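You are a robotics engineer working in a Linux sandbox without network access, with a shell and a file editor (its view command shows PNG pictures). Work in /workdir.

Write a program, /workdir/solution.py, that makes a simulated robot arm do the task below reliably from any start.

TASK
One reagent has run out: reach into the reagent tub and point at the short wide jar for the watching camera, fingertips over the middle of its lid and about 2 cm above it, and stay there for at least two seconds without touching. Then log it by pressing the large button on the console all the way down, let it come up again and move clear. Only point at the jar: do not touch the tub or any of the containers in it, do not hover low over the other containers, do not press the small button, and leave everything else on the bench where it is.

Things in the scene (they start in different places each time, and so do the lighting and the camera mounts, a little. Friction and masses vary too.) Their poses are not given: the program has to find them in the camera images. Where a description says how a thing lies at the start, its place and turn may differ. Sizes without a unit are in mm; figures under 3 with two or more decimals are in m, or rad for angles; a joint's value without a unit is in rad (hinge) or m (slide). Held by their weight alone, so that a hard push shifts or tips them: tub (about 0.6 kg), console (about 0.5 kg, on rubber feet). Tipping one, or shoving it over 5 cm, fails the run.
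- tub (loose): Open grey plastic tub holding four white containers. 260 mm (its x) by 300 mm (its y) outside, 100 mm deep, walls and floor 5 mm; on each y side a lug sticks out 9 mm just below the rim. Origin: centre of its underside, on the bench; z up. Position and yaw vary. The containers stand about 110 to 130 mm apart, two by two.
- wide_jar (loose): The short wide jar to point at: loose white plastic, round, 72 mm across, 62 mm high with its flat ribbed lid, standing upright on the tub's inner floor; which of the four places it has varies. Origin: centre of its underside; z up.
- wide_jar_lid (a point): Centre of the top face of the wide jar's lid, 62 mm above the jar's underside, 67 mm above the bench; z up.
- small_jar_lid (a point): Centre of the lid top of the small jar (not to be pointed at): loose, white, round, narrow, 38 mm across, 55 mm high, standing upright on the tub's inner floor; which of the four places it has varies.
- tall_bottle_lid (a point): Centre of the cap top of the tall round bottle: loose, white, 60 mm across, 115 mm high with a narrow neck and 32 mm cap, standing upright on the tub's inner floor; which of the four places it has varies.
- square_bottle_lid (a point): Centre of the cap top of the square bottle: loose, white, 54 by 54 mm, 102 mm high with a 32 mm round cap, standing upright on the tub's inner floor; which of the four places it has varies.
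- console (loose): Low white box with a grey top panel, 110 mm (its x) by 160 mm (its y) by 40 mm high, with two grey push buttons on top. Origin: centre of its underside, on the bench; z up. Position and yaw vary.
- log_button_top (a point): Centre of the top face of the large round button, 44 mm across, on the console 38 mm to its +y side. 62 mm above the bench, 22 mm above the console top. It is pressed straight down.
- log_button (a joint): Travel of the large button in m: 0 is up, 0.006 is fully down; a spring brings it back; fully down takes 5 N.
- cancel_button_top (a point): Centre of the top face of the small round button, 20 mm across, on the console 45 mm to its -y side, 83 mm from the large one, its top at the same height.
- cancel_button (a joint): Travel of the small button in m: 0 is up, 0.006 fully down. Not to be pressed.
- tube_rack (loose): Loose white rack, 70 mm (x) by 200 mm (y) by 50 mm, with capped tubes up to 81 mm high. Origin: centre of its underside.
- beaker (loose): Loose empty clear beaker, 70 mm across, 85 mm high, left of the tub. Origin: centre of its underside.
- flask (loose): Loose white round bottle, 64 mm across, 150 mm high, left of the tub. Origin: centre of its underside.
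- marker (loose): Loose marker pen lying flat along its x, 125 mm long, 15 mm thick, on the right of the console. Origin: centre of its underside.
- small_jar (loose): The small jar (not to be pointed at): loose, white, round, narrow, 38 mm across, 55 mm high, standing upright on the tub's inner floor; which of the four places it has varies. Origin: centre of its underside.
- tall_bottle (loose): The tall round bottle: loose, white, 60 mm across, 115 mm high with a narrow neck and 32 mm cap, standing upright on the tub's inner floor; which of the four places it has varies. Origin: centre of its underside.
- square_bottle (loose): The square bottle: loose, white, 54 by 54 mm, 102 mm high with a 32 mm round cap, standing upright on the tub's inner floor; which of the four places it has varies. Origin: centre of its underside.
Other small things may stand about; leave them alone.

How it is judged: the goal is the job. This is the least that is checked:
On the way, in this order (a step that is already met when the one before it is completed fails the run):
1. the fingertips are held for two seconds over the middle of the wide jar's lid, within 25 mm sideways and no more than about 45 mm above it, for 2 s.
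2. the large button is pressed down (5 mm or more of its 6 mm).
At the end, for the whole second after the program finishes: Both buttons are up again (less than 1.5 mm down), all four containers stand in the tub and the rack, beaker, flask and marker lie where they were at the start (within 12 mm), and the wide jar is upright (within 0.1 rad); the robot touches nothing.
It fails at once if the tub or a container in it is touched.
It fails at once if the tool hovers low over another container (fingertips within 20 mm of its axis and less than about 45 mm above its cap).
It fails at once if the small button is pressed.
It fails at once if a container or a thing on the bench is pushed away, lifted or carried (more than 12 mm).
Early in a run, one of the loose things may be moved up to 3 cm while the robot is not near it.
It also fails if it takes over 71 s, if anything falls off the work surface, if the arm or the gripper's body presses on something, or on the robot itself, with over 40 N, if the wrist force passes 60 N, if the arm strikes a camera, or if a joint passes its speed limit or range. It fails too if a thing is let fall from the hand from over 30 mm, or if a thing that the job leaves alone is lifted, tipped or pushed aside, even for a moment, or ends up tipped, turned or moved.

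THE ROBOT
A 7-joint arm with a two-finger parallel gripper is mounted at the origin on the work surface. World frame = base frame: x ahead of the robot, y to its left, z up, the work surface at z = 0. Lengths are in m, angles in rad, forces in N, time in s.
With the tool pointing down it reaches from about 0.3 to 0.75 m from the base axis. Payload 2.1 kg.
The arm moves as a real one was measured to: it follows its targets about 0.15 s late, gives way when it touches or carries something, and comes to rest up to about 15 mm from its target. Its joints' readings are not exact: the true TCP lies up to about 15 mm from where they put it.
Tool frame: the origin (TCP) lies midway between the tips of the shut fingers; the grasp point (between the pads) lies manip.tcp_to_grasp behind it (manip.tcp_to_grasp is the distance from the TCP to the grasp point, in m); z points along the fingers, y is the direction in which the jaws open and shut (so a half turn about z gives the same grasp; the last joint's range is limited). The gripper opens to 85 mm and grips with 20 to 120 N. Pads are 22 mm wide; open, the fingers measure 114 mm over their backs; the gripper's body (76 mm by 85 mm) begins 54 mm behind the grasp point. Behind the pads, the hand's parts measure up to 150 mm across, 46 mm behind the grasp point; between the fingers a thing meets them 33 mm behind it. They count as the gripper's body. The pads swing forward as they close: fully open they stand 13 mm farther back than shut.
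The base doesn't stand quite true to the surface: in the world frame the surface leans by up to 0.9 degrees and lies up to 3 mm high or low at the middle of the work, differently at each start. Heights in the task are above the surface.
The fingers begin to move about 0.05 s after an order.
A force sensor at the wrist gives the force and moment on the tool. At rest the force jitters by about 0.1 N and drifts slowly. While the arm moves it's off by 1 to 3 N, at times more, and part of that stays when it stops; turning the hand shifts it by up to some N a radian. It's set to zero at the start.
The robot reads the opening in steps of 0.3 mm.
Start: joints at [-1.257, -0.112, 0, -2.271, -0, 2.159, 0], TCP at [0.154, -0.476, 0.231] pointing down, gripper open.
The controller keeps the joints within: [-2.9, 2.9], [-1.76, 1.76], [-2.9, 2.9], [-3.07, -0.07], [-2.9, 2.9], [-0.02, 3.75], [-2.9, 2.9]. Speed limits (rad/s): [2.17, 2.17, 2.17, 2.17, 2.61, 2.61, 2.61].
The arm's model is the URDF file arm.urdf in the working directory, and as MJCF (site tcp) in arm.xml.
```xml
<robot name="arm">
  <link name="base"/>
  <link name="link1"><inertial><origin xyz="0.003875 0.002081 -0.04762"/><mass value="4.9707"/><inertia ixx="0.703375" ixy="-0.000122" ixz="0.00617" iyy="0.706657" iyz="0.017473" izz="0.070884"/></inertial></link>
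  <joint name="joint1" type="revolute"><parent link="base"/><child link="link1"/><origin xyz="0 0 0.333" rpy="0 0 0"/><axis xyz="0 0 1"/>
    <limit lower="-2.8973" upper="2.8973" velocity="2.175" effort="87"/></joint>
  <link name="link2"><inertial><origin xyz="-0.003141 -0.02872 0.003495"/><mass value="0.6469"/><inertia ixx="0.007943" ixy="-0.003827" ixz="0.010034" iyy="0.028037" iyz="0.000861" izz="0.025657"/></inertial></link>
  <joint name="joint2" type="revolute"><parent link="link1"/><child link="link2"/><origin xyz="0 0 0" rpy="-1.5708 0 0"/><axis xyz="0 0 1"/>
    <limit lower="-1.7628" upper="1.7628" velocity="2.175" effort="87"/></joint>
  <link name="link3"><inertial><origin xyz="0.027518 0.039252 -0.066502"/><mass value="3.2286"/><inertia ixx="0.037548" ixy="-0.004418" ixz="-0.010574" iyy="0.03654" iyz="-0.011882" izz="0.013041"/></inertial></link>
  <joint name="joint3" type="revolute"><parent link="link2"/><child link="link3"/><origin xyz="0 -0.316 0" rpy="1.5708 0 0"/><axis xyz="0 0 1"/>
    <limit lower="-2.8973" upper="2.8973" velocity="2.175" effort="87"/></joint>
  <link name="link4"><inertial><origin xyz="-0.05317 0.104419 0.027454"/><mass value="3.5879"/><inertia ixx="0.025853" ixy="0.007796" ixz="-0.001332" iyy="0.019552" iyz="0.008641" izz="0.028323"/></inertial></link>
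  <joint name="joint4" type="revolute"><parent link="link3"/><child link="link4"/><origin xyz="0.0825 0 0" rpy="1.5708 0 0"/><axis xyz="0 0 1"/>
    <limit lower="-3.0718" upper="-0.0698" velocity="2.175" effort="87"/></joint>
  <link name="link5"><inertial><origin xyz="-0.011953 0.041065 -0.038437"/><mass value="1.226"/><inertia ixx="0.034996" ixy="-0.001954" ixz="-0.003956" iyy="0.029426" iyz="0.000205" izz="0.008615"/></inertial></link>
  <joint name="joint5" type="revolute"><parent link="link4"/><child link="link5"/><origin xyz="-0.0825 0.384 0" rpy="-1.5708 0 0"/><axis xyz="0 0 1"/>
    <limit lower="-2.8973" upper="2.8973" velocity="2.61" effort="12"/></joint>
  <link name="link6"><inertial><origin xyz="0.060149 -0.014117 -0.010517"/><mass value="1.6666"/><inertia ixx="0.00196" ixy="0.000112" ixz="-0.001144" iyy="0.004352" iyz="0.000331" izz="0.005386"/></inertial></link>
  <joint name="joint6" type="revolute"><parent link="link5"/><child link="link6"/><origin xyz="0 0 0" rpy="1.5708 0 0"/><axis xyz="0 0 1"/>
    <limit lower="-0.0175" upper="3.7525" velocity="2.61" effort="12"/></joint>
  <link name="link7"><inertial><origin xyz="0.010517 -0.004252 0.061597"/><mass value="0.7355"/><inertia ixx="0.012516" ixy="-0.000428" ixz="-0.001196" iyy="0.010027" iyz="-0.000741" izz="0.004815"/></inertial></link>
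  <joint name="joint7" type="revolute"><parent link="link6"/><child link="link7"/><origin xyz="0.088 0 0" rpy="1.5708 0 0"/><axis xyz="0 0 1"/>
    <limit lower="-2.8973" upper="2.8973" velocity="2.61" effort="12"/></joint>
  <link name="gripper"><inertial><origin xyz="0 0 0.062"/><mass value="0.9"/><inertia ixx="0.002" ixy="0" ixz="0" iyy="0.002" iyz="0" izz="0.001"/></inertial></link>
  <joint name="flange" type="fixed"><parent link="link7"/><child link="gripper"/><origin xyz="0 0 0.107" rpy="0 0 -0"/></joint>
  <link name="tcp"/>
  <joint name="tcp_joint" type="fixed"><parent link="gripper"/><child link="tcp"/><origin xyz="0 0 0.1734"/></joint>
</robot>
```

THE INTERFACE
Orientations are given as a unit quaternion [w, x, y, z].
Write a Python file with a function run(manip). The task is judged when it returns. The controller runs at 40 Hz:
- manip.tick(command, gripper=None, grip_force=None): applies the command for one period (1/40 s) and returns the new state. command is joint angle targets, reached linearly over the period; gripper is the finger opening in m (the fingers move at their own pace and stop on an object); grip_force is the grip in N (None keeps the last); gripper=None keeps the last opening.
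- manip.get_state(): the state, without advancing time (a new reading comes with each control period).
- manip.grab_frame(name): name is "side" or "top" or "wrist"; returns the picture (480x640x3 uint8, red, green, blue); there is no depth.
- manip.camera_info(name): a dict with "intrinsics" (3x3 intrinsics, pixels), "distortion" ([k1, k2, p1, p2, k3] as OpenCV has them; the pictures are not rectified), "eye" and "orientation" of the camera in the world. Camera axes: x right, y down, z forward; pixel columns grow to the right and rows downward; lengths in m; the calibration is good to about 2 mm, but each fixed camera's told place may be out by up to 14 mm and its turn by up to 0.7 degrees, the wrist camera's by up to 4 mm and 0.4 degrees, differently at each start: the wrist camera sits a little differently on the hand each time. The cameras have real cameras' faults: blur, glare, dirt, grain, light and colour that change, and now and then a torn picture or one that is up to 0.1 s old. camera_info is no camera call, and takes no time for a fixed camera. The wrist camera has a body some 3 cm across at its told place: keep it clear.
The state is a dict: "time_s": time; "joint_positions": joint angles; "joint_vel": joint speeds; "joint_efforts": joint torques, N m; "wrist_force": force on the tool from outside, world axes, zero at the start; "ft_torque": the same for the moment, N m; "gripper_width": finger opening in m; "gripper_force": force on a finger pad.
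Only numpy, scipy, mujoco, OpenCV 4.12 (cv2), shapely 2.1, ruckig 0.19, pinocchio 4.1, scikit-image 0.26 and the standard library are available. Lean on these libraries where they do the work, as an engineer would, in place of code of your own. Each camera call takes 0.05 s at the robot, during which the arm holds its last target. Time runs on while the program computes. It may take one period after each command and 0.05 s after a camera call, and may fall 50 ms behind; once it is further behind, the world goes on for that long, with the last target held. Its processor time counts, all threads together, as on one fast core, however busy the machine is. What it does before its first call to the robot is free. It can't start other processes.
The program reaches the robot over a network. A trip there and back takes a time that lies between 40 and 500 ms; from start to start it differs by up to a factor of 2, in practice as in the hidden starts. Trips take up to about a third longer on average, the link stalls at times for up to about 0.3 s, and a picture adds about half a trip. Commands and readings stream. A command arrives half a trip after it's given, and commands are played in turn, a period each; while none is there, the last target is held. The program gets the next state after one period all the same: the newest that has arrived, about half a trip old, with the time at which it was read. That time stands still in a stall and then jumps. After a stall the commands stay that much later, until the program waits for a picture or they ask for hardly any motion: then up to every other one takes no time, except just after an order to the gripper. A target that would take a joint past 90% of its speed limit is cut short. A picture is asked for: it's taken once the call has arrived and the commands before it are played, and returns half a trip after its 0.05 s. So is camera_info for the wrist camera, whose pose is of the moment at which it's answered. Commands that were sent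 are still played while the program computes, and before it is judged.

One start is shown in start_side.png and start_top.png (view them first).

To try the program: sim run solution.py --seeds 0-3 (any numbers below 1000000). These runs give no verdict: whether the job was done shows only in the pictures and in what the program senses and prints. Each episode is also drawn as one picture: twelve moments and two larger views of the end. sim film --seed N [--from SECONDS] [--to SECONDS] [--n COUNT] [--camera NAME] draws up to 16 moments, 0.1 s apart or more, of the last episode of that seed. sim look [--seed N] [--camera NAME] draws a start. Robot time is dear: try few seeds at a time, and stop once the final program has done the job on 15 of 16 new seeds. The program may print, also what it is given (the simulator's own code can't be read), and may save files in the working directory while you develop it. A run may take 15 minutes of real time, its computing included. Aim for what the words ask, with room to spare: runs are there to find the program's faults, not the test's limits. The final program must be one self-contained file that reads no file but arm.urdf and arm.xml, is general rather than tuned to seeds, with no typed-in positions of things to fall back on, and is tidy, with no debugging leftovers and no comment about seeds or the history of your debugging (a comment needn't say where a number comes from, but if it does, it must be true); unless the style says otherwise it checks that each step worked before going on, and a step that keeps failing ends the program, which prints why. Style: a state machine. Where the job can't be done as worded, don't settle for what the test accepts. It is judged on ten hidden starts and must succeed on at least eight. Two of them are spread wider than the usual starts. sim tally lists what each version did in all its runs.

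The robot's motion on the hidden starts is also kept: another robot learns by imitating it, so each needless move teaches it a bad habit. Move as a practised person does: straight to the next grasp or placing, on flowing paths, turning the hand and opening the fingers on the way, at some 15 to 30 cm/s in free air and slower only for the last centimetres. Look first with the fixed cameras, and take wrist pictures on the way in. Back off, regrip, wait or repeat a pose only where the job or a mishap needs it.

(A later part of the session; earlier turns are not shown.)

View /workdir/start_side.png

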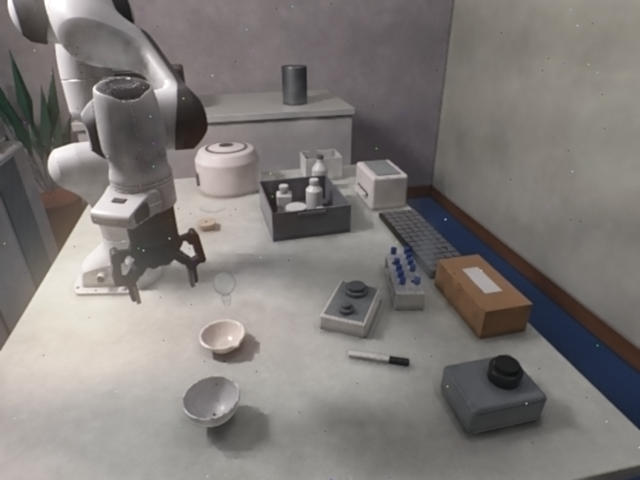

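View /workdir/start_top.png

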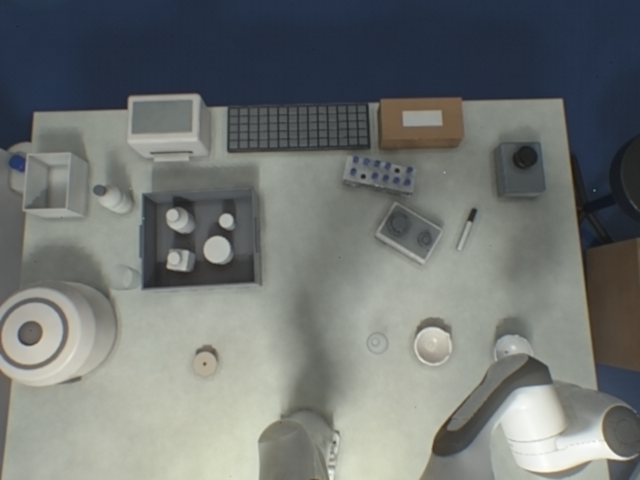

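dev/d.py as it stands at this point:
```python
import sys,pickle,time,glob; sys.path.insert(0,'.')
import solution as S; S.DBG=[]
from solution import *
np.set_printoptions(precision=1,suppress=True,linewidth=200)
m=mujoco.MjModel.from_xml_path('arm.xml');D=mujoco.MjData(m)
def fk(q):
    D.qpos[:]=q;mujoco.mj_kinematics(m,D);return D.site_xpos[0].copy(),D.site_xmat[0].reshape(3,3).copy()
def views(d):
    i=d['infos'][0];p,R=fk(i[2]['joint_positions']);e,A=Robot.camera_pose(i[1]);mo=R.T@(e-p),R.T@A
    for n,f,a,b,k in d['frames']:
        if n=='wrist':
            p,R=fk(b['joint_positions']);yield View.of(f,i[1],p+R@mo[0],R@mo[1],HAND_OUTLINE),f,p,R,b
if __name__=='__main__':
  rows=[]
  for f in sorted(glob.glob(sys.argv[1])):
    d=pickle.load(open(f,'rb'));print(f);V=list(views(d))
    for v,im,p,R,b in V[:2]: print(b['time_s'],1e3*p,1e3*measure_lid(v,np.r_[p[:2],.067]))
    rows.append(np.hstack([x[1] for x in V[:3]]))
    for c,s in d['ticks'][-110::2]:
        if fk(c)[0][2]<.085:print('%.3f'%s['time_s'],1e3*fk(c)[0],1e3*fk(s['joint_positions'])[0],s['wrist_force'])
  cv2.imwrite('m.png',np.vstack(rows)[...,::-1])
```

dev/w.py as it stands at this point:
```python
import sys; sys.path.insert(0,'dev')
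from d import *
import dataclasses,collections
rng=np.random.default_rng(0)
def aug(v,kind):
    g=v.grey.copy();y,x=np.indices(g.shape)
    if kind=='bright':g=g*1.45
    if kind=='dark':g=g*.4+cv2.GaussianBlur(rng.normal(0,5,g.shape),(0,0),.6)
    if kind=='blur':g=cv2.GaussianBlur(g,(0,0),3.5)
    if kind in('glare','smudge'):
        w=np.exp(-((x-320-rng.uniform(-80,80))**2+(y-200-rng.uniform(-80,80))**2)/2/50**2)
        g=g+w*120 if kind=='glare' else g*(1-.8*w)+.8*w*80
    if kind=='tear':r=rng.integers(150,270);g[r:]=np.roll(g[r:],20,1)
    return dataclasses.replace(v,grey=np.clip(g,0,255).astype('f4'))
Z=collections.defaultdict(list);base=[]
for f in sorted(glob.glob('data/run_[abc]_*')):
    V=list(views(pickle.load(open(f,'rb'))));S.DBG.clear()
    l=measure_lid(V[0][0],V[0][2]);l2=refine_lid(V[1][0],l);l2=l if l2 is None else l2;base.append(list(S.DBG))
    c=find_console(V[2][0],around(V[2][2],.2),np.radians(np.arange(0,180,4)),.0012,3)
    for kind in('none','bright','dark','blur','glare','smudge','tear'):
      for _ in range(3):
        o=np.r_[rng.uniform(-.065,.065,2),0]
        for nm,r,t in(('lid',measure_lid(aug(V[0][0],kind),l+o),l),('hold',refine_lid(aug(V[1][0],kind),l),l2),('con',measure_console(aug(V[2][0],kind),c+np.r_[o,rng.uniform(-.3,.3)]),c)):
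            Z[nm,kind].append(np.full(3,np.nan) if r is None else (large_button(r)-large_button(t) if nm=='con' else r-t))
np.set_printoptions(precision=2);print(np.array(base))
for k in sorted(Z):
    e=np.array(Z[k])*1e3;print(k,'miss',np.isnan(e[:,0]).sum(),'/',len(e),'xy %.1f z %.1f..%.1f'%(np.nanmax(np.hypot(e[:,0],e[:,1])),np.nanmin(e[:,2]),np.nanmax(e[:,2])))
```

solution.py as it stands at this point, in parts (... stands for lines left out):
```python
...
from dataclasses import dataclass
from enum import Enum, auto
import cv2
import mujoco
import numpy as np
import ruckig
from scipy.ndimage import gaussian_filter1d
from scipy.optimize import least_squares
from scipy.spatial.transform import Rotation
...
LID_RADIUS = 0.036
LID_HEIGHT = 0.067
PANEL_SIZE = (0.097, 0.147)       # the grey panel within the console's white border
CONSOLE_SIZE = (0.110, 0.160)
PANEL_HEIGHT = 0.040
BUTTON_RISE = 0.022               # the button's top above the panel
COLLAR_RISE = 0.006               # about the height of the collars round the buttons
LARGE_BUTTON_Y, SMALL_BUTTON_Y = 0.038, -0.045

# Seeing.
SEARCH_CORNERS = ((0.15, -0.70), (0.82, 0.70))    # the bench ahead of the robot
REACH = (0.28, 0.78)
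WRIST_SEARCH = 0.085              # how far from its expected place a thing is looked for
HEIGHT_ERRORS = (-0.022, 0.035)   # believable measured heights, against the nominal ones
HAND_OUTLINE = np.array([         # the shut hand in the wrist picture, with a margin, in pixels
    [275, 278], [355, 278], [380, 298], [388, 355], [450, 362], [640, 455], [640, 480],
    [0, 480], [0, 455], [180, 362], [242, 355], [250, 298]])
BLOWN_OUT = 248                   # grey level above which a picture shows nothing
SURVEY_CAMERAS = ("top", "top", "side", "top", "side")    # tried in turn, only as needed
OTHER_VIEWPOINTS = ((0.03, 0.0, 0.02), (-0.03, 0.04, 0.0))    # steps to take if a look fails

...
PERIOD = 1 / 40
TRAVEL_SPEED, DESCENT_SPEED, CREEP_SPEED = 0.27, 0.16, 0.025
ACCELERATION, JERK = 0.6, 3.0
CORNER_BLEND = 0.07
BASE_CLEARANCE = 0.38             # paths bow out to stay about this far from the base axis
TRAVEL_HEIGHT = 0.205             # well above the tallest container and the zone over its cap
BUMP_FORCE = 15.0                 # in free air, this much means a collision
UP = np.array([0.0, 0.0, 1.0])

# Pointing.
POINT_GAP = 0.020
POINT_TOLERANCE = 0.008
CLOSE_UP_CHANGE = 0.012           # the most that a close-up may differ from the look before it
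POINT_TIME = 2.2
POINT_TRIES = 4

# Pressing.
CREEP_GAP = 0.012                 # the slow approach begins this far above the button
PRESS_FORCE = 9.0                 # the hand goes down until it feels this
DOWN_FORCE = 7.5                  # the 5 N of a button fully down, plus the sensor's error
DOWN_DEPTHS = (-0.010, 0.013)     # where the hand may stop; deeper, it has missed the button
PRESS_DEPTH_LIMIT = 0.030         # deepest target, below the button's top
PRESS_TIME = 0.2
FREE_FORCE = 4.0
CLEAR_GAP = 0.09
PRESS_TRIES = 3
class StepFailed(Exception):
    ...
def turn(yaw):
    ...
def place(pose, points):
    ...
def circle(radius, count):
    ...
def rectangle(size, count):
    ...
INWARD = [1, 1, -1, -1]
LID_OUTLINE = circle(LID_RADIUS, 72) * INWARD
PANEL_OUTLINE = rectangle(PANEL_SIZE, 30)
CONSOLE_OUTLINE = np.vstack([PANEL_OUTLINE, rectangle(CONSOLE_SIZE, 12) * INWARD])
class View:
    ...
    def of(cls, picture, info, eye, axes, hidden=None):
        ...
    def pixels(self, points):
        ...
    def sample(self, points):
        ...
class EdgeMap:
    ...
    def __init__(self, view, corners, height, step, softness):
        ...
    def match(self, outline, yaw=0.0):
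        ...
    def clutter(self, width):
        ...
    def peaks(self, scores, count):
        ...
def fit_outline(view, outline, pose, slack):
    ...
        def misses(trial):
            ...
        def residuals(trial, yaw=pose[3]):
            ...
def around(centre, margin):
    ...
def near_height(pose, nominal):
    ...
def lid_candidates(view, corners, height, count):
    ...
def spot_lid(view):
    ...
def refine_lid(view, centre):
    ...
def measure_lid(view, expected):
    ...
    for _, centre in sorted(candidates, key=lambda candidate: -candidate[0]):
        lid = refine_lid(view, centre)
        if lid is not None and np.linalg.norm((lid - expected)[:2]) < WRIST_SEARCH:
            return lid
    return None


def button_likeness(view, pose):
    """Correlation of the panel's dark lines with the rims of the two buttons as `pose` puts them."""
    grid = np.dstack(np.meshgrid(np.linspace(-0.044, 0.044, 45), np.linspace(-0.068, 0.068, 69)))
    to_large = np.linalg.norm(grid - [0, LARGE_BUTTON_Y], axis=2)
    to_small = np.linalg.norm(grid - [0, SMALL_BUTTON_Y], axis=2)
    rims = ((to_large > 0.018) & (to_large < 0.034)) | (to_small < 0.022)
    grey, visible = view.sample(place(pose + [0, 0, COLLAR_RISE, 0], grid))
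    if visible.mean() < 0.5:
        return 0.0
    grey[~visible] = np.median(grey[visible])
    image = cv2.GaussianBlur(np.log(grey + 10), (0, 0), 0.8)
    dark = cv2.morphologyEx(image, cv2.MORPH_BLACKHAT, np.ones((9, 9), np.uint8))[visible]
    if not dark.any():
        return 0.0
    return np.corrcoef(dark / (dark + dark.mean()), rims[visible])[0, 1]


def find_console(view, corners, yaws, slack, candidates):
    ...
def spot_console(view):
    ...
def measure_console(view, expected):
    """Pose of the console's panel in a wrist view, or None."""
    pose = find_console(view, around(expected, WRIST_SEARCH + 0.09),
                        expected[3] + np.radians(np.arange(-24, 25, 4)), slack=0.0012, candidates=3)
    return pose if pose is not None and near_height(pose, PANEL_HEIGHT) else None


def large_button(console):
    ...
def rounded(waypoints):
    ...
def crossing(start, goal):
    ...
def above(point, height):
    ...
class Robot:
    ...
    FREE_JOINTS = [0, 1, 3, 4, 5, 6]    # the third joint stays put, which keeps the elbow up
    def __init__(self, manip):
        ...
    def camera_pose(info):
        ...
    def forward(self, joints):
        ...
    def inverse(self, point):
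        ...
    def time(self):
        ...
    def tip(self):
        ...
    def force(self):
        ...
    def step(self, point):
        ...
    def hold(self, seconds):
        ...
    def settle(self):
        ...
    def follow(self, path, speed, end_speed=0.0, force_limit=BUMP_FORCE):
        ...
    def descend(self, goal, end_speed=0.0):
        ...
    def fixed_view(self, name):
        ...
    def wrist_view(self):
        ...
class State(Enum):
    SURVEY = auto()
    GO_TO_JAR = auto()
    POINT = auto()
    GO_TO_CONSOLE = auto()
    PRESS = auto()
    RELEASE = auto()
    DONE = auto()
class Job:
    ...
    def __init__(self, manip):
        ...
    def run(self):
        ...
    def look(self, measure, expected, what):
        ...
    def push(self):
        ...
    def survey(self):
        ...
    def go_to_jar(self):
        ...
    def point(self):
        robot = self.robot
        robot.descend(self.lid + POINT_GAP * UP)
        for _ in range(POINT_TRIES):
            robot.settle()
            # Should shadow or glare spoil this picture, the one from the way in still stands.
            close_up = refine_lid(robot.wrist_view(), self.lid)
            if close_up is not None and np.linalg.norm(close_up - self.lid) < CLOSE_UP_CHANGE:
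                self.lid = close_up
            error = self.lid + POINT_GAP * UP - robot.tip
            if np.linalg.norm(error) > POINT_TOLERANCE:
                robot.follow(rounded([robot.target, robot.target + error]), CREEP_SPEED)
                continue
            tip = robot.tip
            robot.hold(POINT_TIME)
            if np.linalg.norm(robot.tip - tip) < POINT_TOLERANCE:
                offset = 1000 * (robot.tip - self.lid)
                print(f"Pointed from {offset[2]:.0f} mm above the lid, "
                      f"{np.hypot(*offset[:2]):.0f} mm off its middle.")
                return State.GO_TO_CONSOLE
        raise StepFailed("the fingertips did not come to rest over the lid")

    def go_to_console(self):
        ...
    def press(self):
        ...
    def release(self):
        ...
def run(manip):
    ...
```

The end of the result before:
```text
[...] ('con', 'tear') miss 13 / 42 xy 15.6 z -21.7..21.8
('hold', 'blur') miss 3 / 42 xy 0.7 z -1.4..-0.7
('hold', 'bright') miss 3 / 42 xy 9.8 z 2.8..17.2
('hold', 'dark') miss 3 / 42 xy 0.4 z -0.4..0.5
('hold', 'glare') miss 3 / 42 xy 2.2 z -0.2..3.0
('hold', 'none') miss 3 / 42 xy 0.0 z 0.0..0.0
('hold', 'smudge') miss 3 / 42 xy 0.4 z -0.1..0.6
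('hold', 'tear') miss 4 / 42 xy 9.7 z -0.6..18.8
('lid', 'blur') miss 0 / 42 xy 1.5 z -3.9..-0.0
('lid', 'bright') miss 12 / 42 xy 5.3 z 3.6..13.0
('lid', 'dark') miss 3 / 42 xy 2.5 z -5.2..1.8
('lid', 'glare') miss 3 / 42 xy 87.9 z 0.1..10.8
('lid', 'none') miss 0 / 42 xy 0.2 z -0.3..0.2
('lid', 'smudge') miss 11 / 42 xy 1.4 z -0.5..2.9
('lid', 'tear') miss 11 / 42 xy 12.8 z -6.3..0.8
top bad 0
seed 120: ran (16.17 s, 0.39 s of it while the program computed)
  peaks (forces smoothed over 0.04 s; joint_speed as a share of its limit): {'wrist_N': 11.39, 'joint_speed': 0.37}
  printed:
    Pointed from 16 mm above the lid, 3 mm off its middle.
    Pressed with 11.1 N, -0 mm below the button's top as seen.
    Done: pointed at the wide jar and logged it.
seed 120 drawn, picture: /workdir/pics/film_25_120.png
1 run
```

```bash
cd /workdir; python - <<'E'
s=open('solution.py').read()
def rep(a,b):
    global s
    assert s.count(a)==1,a
    s=s.replace(a,b)
rep('''    return pose if pose is not None and near_height(pose, PANEL_HEIGHT) else None
''','''    if pose is None or not near_height(pose, PANEL_HEIGHT):
        return None
    # Both cameras must agree on which end has the large button.
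    return pose if np.cos(pose[3] - expected[3]) > 0 else None
''')
rep('WRIST_SEARCH = 0.085','WRIST_SEARCH = 0.080')
rep('''def button_likeness''','''def remeasure_lid(view, lid):
    """Centre of the lid in a close-up, in which the hand hides and shades part of it; or None."""
    candidates = lid_candidates(view, around(lid, 2 * LID_RADIUS), lid[2], 1)
    for centre in (lid, candidates[0][1]):
        found = refine_lid(view, centre)
        if found is not None and np.all(np.abs(found - lid) < CLOSE_UP_CHANGE):
            return found
    return None


def button_likeness''')
rep("CLOSE_UP_CHANGE = 0.012           # the most that a close-up may differ from the look before it\n","")
rep("HAND_OUTLINE = np","CLOSE_UP_CHANGE = (0.025, 0.025, 0.012)    # the most a close-up may differ from the look before\nHAND_OUTLINE = np")
rep('''refine_lid(robot.wrist_view(), self.lid)
            if close_up is not None and np.linalg.norm(close_up - self.lid) < CLOSE_UP_CHANGE:''','''remeasure_lid(robot.wrist_view(), self.lid)
            if close_up is not None:''')
rep('''                print(f"Pointed from {offset[2]:.0f} mm above the lid, "
                      f"{np.hypot(*offset[:2]):.0f} mm off its middle.")''','''                source = "the look on the way in" if close_up is None else "a close-up"
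                print(f"Pointed from {offset[2]:.0f} mm above the lid, "
                      f"{np.hypot(*offset[:2]):.0f} mm off its middle, going by {source}.")''')
open('solution.py','w').write(s)
E
cat > dev/y.py <<'E'
import sys; sys.path.insert(0,'dev')
from d import *
rng=np.random.default_rng(0)
for f in sorted(glob.glob('data/run_[abc]_*'))+['data/run_f_a740f.pkl']:
    d=pickle.load(open(f,'rb'));V=list(views(d));l=measure_lid(V[0][0],V[0][2]);t=remeasure_lid(V[1][0],l)
    if t is None:print(f,None,[remeasure_lid(V[1][0],l+rng.uniform(-1,1,3)*[.015,.015,.005]) for _ in range(6)]);continue
    o=[]
    for _ in range(20):
        g=t+rng.uniform(-1,1,3)*[.015,.015,.009];a=refine_lid(V[1][0],g);r=remeasure_lid(V[1][0],g);o.append((a is None,r is None,0 if r is None else np.linalg.norm(r-t)*1e3))
    o=np.array(o);print(f,1e3*(t-l),'old miss',o[:,0].sum(),'new miss',o[:,1].sum(),'worst',o[:,2].max().round(1))
F=[(s['time_s'],s['wrist_force'][2],1e3*fk(c)[0][2],1e3*fk(s['joint_positions'])[0][2]) for c,s in d['ticks']];k=np.argmax([x[1] for x in F]);np.set_printoptions(precision=3);print(np.array(F[k-16:k+6]))
E
python dev/y.py
```

```text
data/run_a_1ac4d.pkl [-3.1  0.6 -6.8] old miss 9.0 new miss 0.0 worst 0.3
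data/run_a_b231b.pkl [-3.8  0.4 -1.1] old miss 11.0 new miss 0.0 worst 0.3
data/run_a_c734b.pkl [-4.4  0.2  0.1] old miss 4.0 new miss 0.0 worst 0.8
data/run_b_04fa4.pkl [-2.8  1.3 -1.8] old miss 5.0 new miss 0.0 worst 0.3
data/run_b_7547b.pkl [-3.8  1.2 -2.5] old miss 6.0 new miss 0.0 worst 0.7
data/run_b_a9db6.pkl [-3.8  0.7 -1.1] old miss 5.0 new miss 0.0 worst 0.9
data/run_b_aaaa4.pkl [-5.1 -2.1  1.2] old miss 6.0 new miss 0.0 worst 4.1
data/run_b_bbfe0.pkl [-3.6 -0.1 -2.5] old miss 2.0 new miss 0.0 worst 0.3
data/run_b_fcbf2.pkl [-2.6  0.9 -3.6] old miss 4.0 new miss 0.0 worst 0.3
data/run_c_3a280.pkl None [None, None, None, None, None, None]
data/run_c_68b56.pkl [-4.2  0.3 -3.5] old miss 5.0 new miss 0.0 worst 0.6
data/run_c_725b5.pkl [-5.1  1.4  1.3] old miss 8.0 new miss 0.0 worst 1.0
data/run_c_7de4e.pkl [-5.6  0.   0.3] old miss 5.0 new miss 0.0 worst 0.3
data/run_c_fe05e.pkl [-2.5  1.4 -4.7] old miss 11.0 new miss 0.0 worst 0.4
data/run_f_a740f.pkl [-2.8  0.3 -2.9] old miss 8.0 new miss 0.0 worst 0.7
[[13.475 12.278 45.078 60.8  ]
 [13.5   12.923 45.221 60.766]
 [13.525 13.475 45.5   60.726]
 [13.55  14.252 45.96  60.699]
 [13.575 14.916 46.646 60.667]
 [13.6   15.474 47.604 60.63 ]
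 [13.625 15.963 48.878 60.603]
 [13.65  16.334 50.509 60.591]
 [13.675 16.241 52.506 60.597]
 [13.7   16.318 54.869 60.594]
 [13.725 16.229 57.585 60.588]
 [13.75  16.235 60.613 60.59 ]
 [13.775 16.224 63.907 60.602]
 [13.8   16.347 67.423 60.594]
 [13.825 16.106 71.114 60.585]
 [13.85  16.237 74.936 60.599]
 [13.875 16.358 78.844 60.598]
 [13.9   16.064 82.791 60.609]
 [13.925 14.79  86.744 60.687]
 [13.95  12.698 90.697 60.802]
 [13.975 10.712 94.65  60.924]
 [14.     8.835 98.603 61.054]]
```

```bash
cd /workdir; sed -i 's/; CLOSE_UP_CHANGE=.02//' dev/_f.py; (cat solution.py; sed -n "/^TAG='f'/,\$p" dev/_f.py) > dev/_g.py; sim run dev/_g.py --seeds 7 && sim run solution.py --seeds 1000-1007 | grep -v drawn
```

```text
seed 7: ran (17.07 s, 0.47 s of it while the program computed)
  peaks (forces smoothed over 0.04 s; joint_speed as a share of its limit): {'wrist_N': 12.28, 'joint_speed': 0.33}
  printed:
    correction [-0.0003 -0.0069 -0.0077]
    Pointed from 22 mm above the lid, 1 mm off its middle, going by a close-up.
    Pressed with 11.6 N, 6 mm below the button's top as seen.
    Done: pointed at the wide jar and logged it.
    data/run_f_a740f.pkl
seed 7 drawn, picture: /workdir/pics/film_26_7.png
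1 run
seed 1000: ran (15.9 s, 0.41 s of it while the program computed)
  peaks (forces smoothed over 0.04 s; joint_speed as a share of its limit): {'wrist_N': 11.64, 'joint_speed': 0.33}
  printed:
    Pointed from 14 mm above the lid, 0 mm off its middle, going by a close-up.
    Pressed with 11.3 N, 8 mm below the button's top as seen.
    Done: pointed at the wide jar and logged it.
seed 1001: ran (15.44 s, 0.34 s of it while the program computed)
  peaks (forces smoothed over 0.04 s; joint_speed as a share of its limit): {'wrist_N': 11.41, 'joint_speed': 0.36}
  printed:
    Pointed from 16 mm above the lid, 2 mm off its middle, going by a close-up.
    Pressed with 10.8 N, 5 mm below the button's top as seen.
    Done: pointed at the wide jar and logged it.
seed 1002: ran (15.9 s, 0.38 s of it while the program computed)
  peaks (forces smoothed over 0.04 s; joint_speed as a share of its limit): {'wrist_N': 10.99, 'joint_speed': 0.34}
  printed:
    Pointed from 21 mm above the lid, 2 mm off its middle, going by a close-up.
    Pressed with 10.7 N, 6 mm below the button's top as seen.
    Done: pointed at the wide jar and logged it.
seed 1003: ran (14.57 s, 0.38 s of it while the program computed)
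  peaks (forces smoothed over 0.04 s; joint_speed as a share of its limit): {'wrist_N': 12.07, 'joint_speed': 0.32}
  printed:
    Pointed from 19 mm above the lid, 0 mm off its middle, going by a close-up.
    Pressed with 11.6 N, 4 mm below the button's top as seen.
    Done: pointed at the wide jar and logged it.
seed 1004: ran (15.49 s, 0.39 s of it while the program computed)
  peaks (forces smoothed over 0.04 s; joint_speed as a share of its limit): {'wrist_N': 11.84, 'joint_speed': 0.33}
  printed:
    Pointed from 23 mm above the lid, 1 mm off its middle, going by a close-up.
    Pressed with 11.3 N, 6 mm below the button's top as seen.
    Done: pointed at the wide jar and logged it.
seed 1005: ran (15.07 s, 0.38 s of it while the program computed)
  peaks (forces smoothed over 0.04 s; joint_speed as a share of its limit): {'wrist_N': 12.2, 'joint_speed': 0.33}
  printed:
    Pointed from 18 mm above the lid, 3 mm off its middle, going by a close-up.
    Pressed with 11.4 N, 6 mm below the button's top as seen.
    Done: pointed at the wide jar and logged it.
seed 1006: ran (15.42 s, 0.34 s of it while the program computed)
  peaks (forces smoothed over 0.04 s; joint_speed as a share of its limit): {'wrist_N': 13.01, 'joint_speed': 0.31}
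  printed:
    Pointed from 20 mm above the lid, 0 mm off its middle, going by a close-up.
    Pressed with 12.7 N, 1 mm below the button's top as seen.
    Done: pointed at the wide jar and logged it.
seed 1007: ran (16.47 s, 0.36 s of it while the program computed)
  peaks (forces smoothed over 0.04 s; joint_speed as a share of its limit): {'wrist_N': 12.62, 'joint_speed': 0.33}
  printed:
    Pointed from 18 mm above the lid, 1 mm off its middle, going by a close-up.
    Pressed with 12.7 N, 6 mm below the button's top as seen.
    Done: pointed at the wide jar and logged it.
8 run
```

```bash
cd /workdir; sim film --seed 1000 --from 4.5 --to 15.5 --n 12 --camera wrist; sim film --seed 1000 --from 7 --to 13.3 --n 2 --camera side; sim run solution.py --seeds 1008-1015
```

```text
picture: /workdir/pics/part_0_1000.png
picture: /workdir/pics/part_1_1000.png
seed 1008: ran (14.87 s, 0.35 s of it while the program computed)
  peaks (forces smoothed over 0.04 s; joint_speed as a share of its limit): {'wrist_N': 12.15, 'joint_speed': 0.3}
  printed:
    Pointed from 18 mm above the lid, 1 mm off its middle, going by a close-up.
    Pressed with 11.4 N, 6 mm below the button's top as seen.
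    Done: pointed at the wide jar and logged it.
seed 1009: ran (15.87 s, 0.47 s of it while the program computed)
  peaks (forces smoothed over 0.04 s; joint_speed as a share of its limit): {'wrist_N': 11.87, 'joint_speed': 0.33}
  printed:
    Pointed from 19 mm above the lid, 1 mm off its middle, going by a close-up.
    Pressed with 11.4 N, 5 mm below the button's top as seen.
    Done: pointed at the wide jar and logged it.
seed 1010: ran (14.87 s, 0.36 s of it while the program computed)
  peaks (forces smoothed over 0.04 s; joint_speed as a share of its limit): {'wrist_N': 11.59, 'joint_speed': 0.3}
  printed:
    Pointed from 18 mm above the lid, 1 mm off its middle, going by a close-up.
    Pressed with 11.4 N, 2 mm below the button's top as seen.
    Done: pointed at the wide jar and logged it.
seed 1011: ran (16.07 s, 0.38 s of it while the program computed)
  peaks (forces smoothed over 0.04 s; joint_speed as a share of its limit): {'wrist_N': 11.33, 'joint_speed': 0.31}
  printed:
    Pointed from 15 mm above the lid, 1 mm off its middle, going by a close-up.
    Pressed with 11.0 N, 2 mm below the button's top as seen.
    Done: pointed at the wide jar and logged it.
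seed 1012: ran (14.97 s, 0.41 s of it while the program computed)
  peaks (forces smoothed over 0.04 s; joint_speed as a share of its limit): {'wrist_N': 13.24, 'joint_speed': 0.31}
  printed:
    Pointed from 18 mm above the lid, 1 mm off its middle, going by a close-up.
    Pressed with 13.0 N, 8 mm below the button's top as seen.
    Done: pointed at the wide jar and logged it.
seed 1013: ran (15.48 s, 0.4 s of it while the program computed)
  peaks (forces smoothed over 0.04 s; joint_speed as a share of its limit): {'wrist_N': 11.76, 'joint_speed': 0.33}
  printed:
    Pointed from 17 mm above the lid, 1 mm off its middle, going by a close-up.
    Pressed with 11.6 N, 5 mm below the button's top as seen.
    Done: pointed at the wide jar and logged it.
seed 1014: ran (16.57 s, 0.38 s of it while the program computed)
  peaks (forces smoothed over 0.04 s; joint_speed as a share of its limit): {'wrist_N': 11.19, 'joint_speed': 0.33}
  printed:
    Pointed from 17 mm above the lid, 1 mm off its middle, going by a close-up.
    Pressed with 11.1 N, 9 mm below the button's top as seen.
    Done: pointed at the wide jar and logged it.
seed 1015: ran (15.96 s, 0.43 s of it while the program computed)
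  peaks (forces smoothed over 0.04 s; joint_speed as a share of its limit): {'wrist_N': 12.81, 'joint_speed': 0.33}
  printed:
    Pointed from 16 mm above the lid, 0 mm off its middle, going by a close-up.
    Pressed with 12.6 N, 6 mm below the button's top as seen.
    Done: pointed at the wide jar and logged it.
seed 1008 drawn, picture: /workdir/pics/film_42_1008.png
seed 1009 drawn, picture: /workdir/pics/film_42_1009.png
seed 1010 drawn, picture: /workdir/pics/film_42_1010.png
seed 1011 drawn, picture: /workdir/pics/film_42_1011.png
seed 1012 drawn, picture: /workdir/pics/film_42_1012.png
seed 1013 drawn, picture: /workdir/pics/film_42_1013.png
seed 1014 drawn, picture: /workdir/pics/film_42_1014.png
seed 1015 drawn, picture: /workdir/pics/film_42_1015.png
8 run
```

View /workdir/pics/part_0_1000.png

View /workdir/pics/part_1_1000.png

```bash
cd /workdir; sim tally solution.py; grep -nE "DBG|seed|pickle|open\(" solution.py; for s in $(seq 1000 1015); do sim film --seed $s --from 7 --to 7.2 --n 1 --camera wrist; done > fl.txt; python - <<'E'
import cv2,glob,numpy as np
F=[l.split()[-1] for l in open('fl.txt')];T=[]
for s,f in zip(range(1000,1016),F):
    a=cv2.imread(f);b=cv2.imread(glob.glob(f'pics/film_*_{s}.png')[0])[675:,600:]
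    if s==1000:print(a.shape)
    h=min(a.shape[0],a.shape[1]*3//4);T.append(np.hstack([cv2.resize(a[:h,:h*4//3],(300,225)),cv2.resize(b,(300,225),interpolation=cv2.INTER_AREA)]))
cv2.imwrite('m.png',np.vstack([np.hstack(T[i:i+4]) for i in range(0,16,4)]))
E
```

View /workdir/m.png

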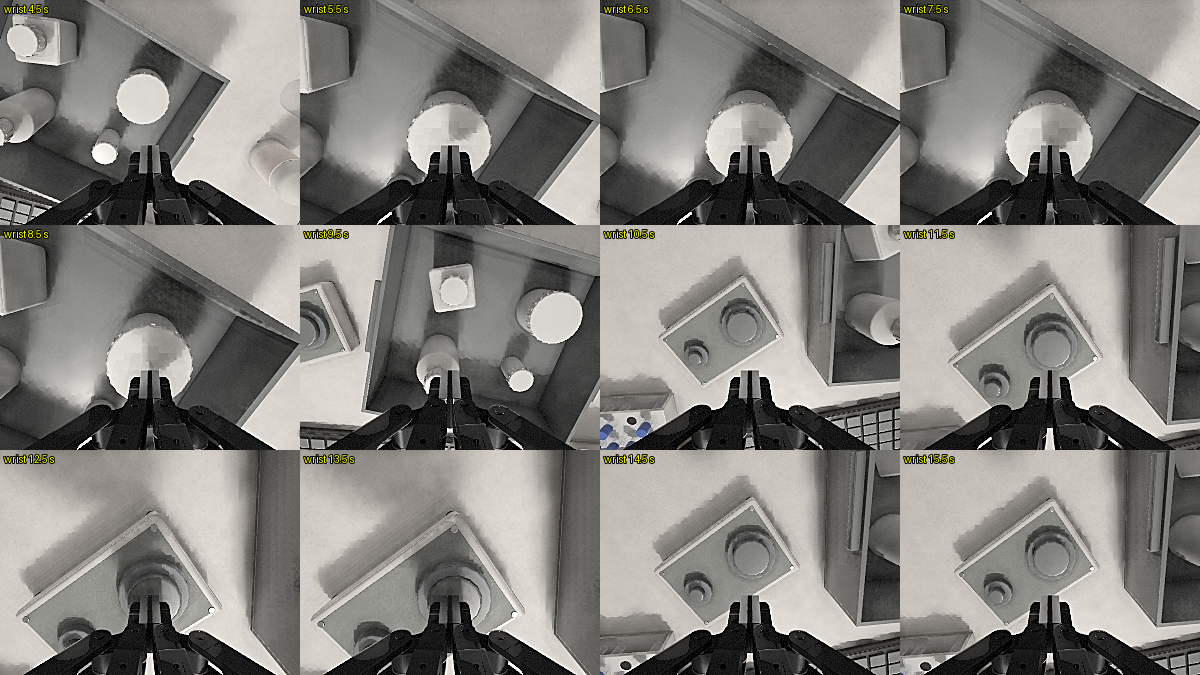

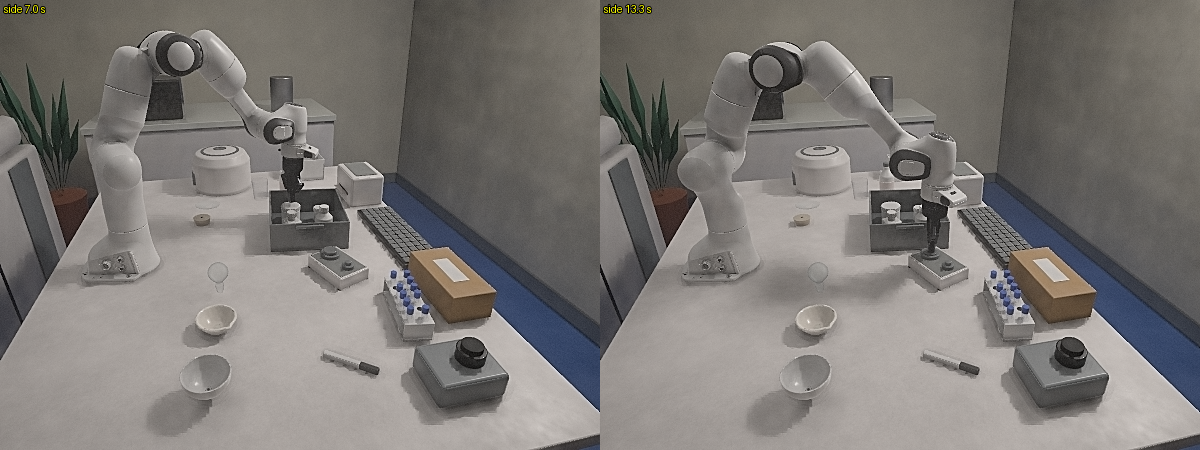

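```text
version 1, dev/probe.py: 1 runs, on seeds 0; peak wrist force 0 N, highest fall 0 mm, largest shift of a thing to be left alone 0 mm
version 2, dev/_h.py: 3 runs, on seeds 2,6,11; peak wrist force 1 N, highest fall 0 mm, largest shift of a thing to be left alone 0 mm
version 3, dev/_a.py: 3 runs, on seeds 0-2; peak wrist force 12 N, highest fall 0 mm, largest shift of a thing to be left alone 0 mm
version 4, dev/_e.py: 4 runs, on seeds 0-1,3-4; peak wrist force 1 N, highest fall 0 mm, largest shift of a thing to be left alone 0 mm
version 5, dev/_a.py: 6 runs, on seeds 8-9,18,27,43,64; peak wrist force 14 N, highest fall 0 mm, largest shift of a thing to be left alone 0 mm
version 6, dev/_a.py: 5 runs, on seeds 87,118,120,134,138; peak wrist force 13 N, highest fall 0 mm, largest shift of a thing to be left alone 0 mm
version 7, dev/_f.py: 1 runs, on seeds 5; peak wrist force 12 N, highest fall 0 mm, largest shift of a thing to be left alone 0 mm
version 8, dev/_f.py: 1 runs, on seeds 7; peak wrist force 17 N, highest fall 0 mm, largest shift of a thing to be left alone 0 mm
version 9, solution.py: 1 runs, on seeds 120; peak wrist force 11 N, highest fall 0 mm, largest shift of a thing to be left alone 0 mm
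version 10, dev/_g.py: 1 runs, on seeds 7; peak wrist force 12 N, highest fall 0 mm, largest shift of a thing to be left alone 0 mm
version 11, solution.py as it stands: 16 runs, on seeds 1000-1015; peak wrist force 13 N, highest fall 0 mm, largest shift of a thing to be left alone 0 mm
(450, 1200, 3)
```

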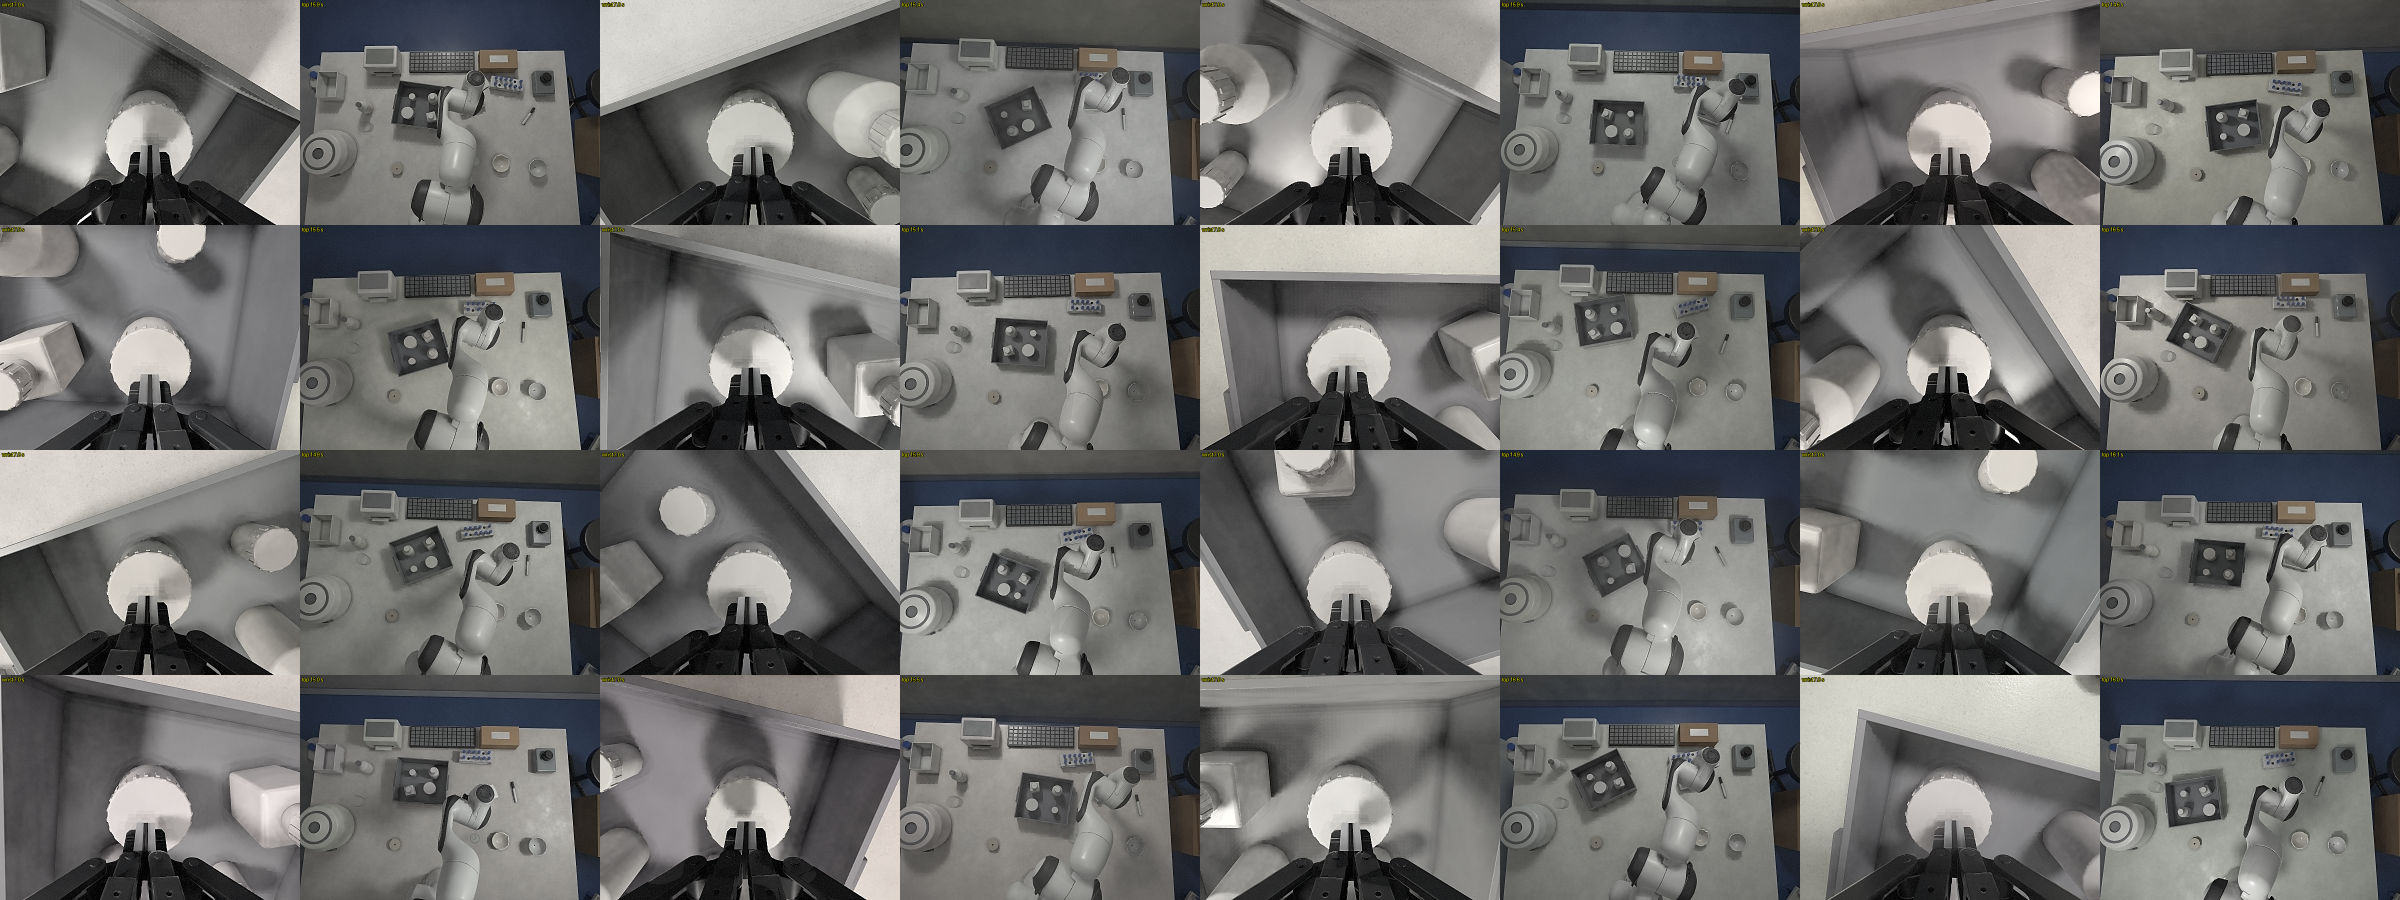

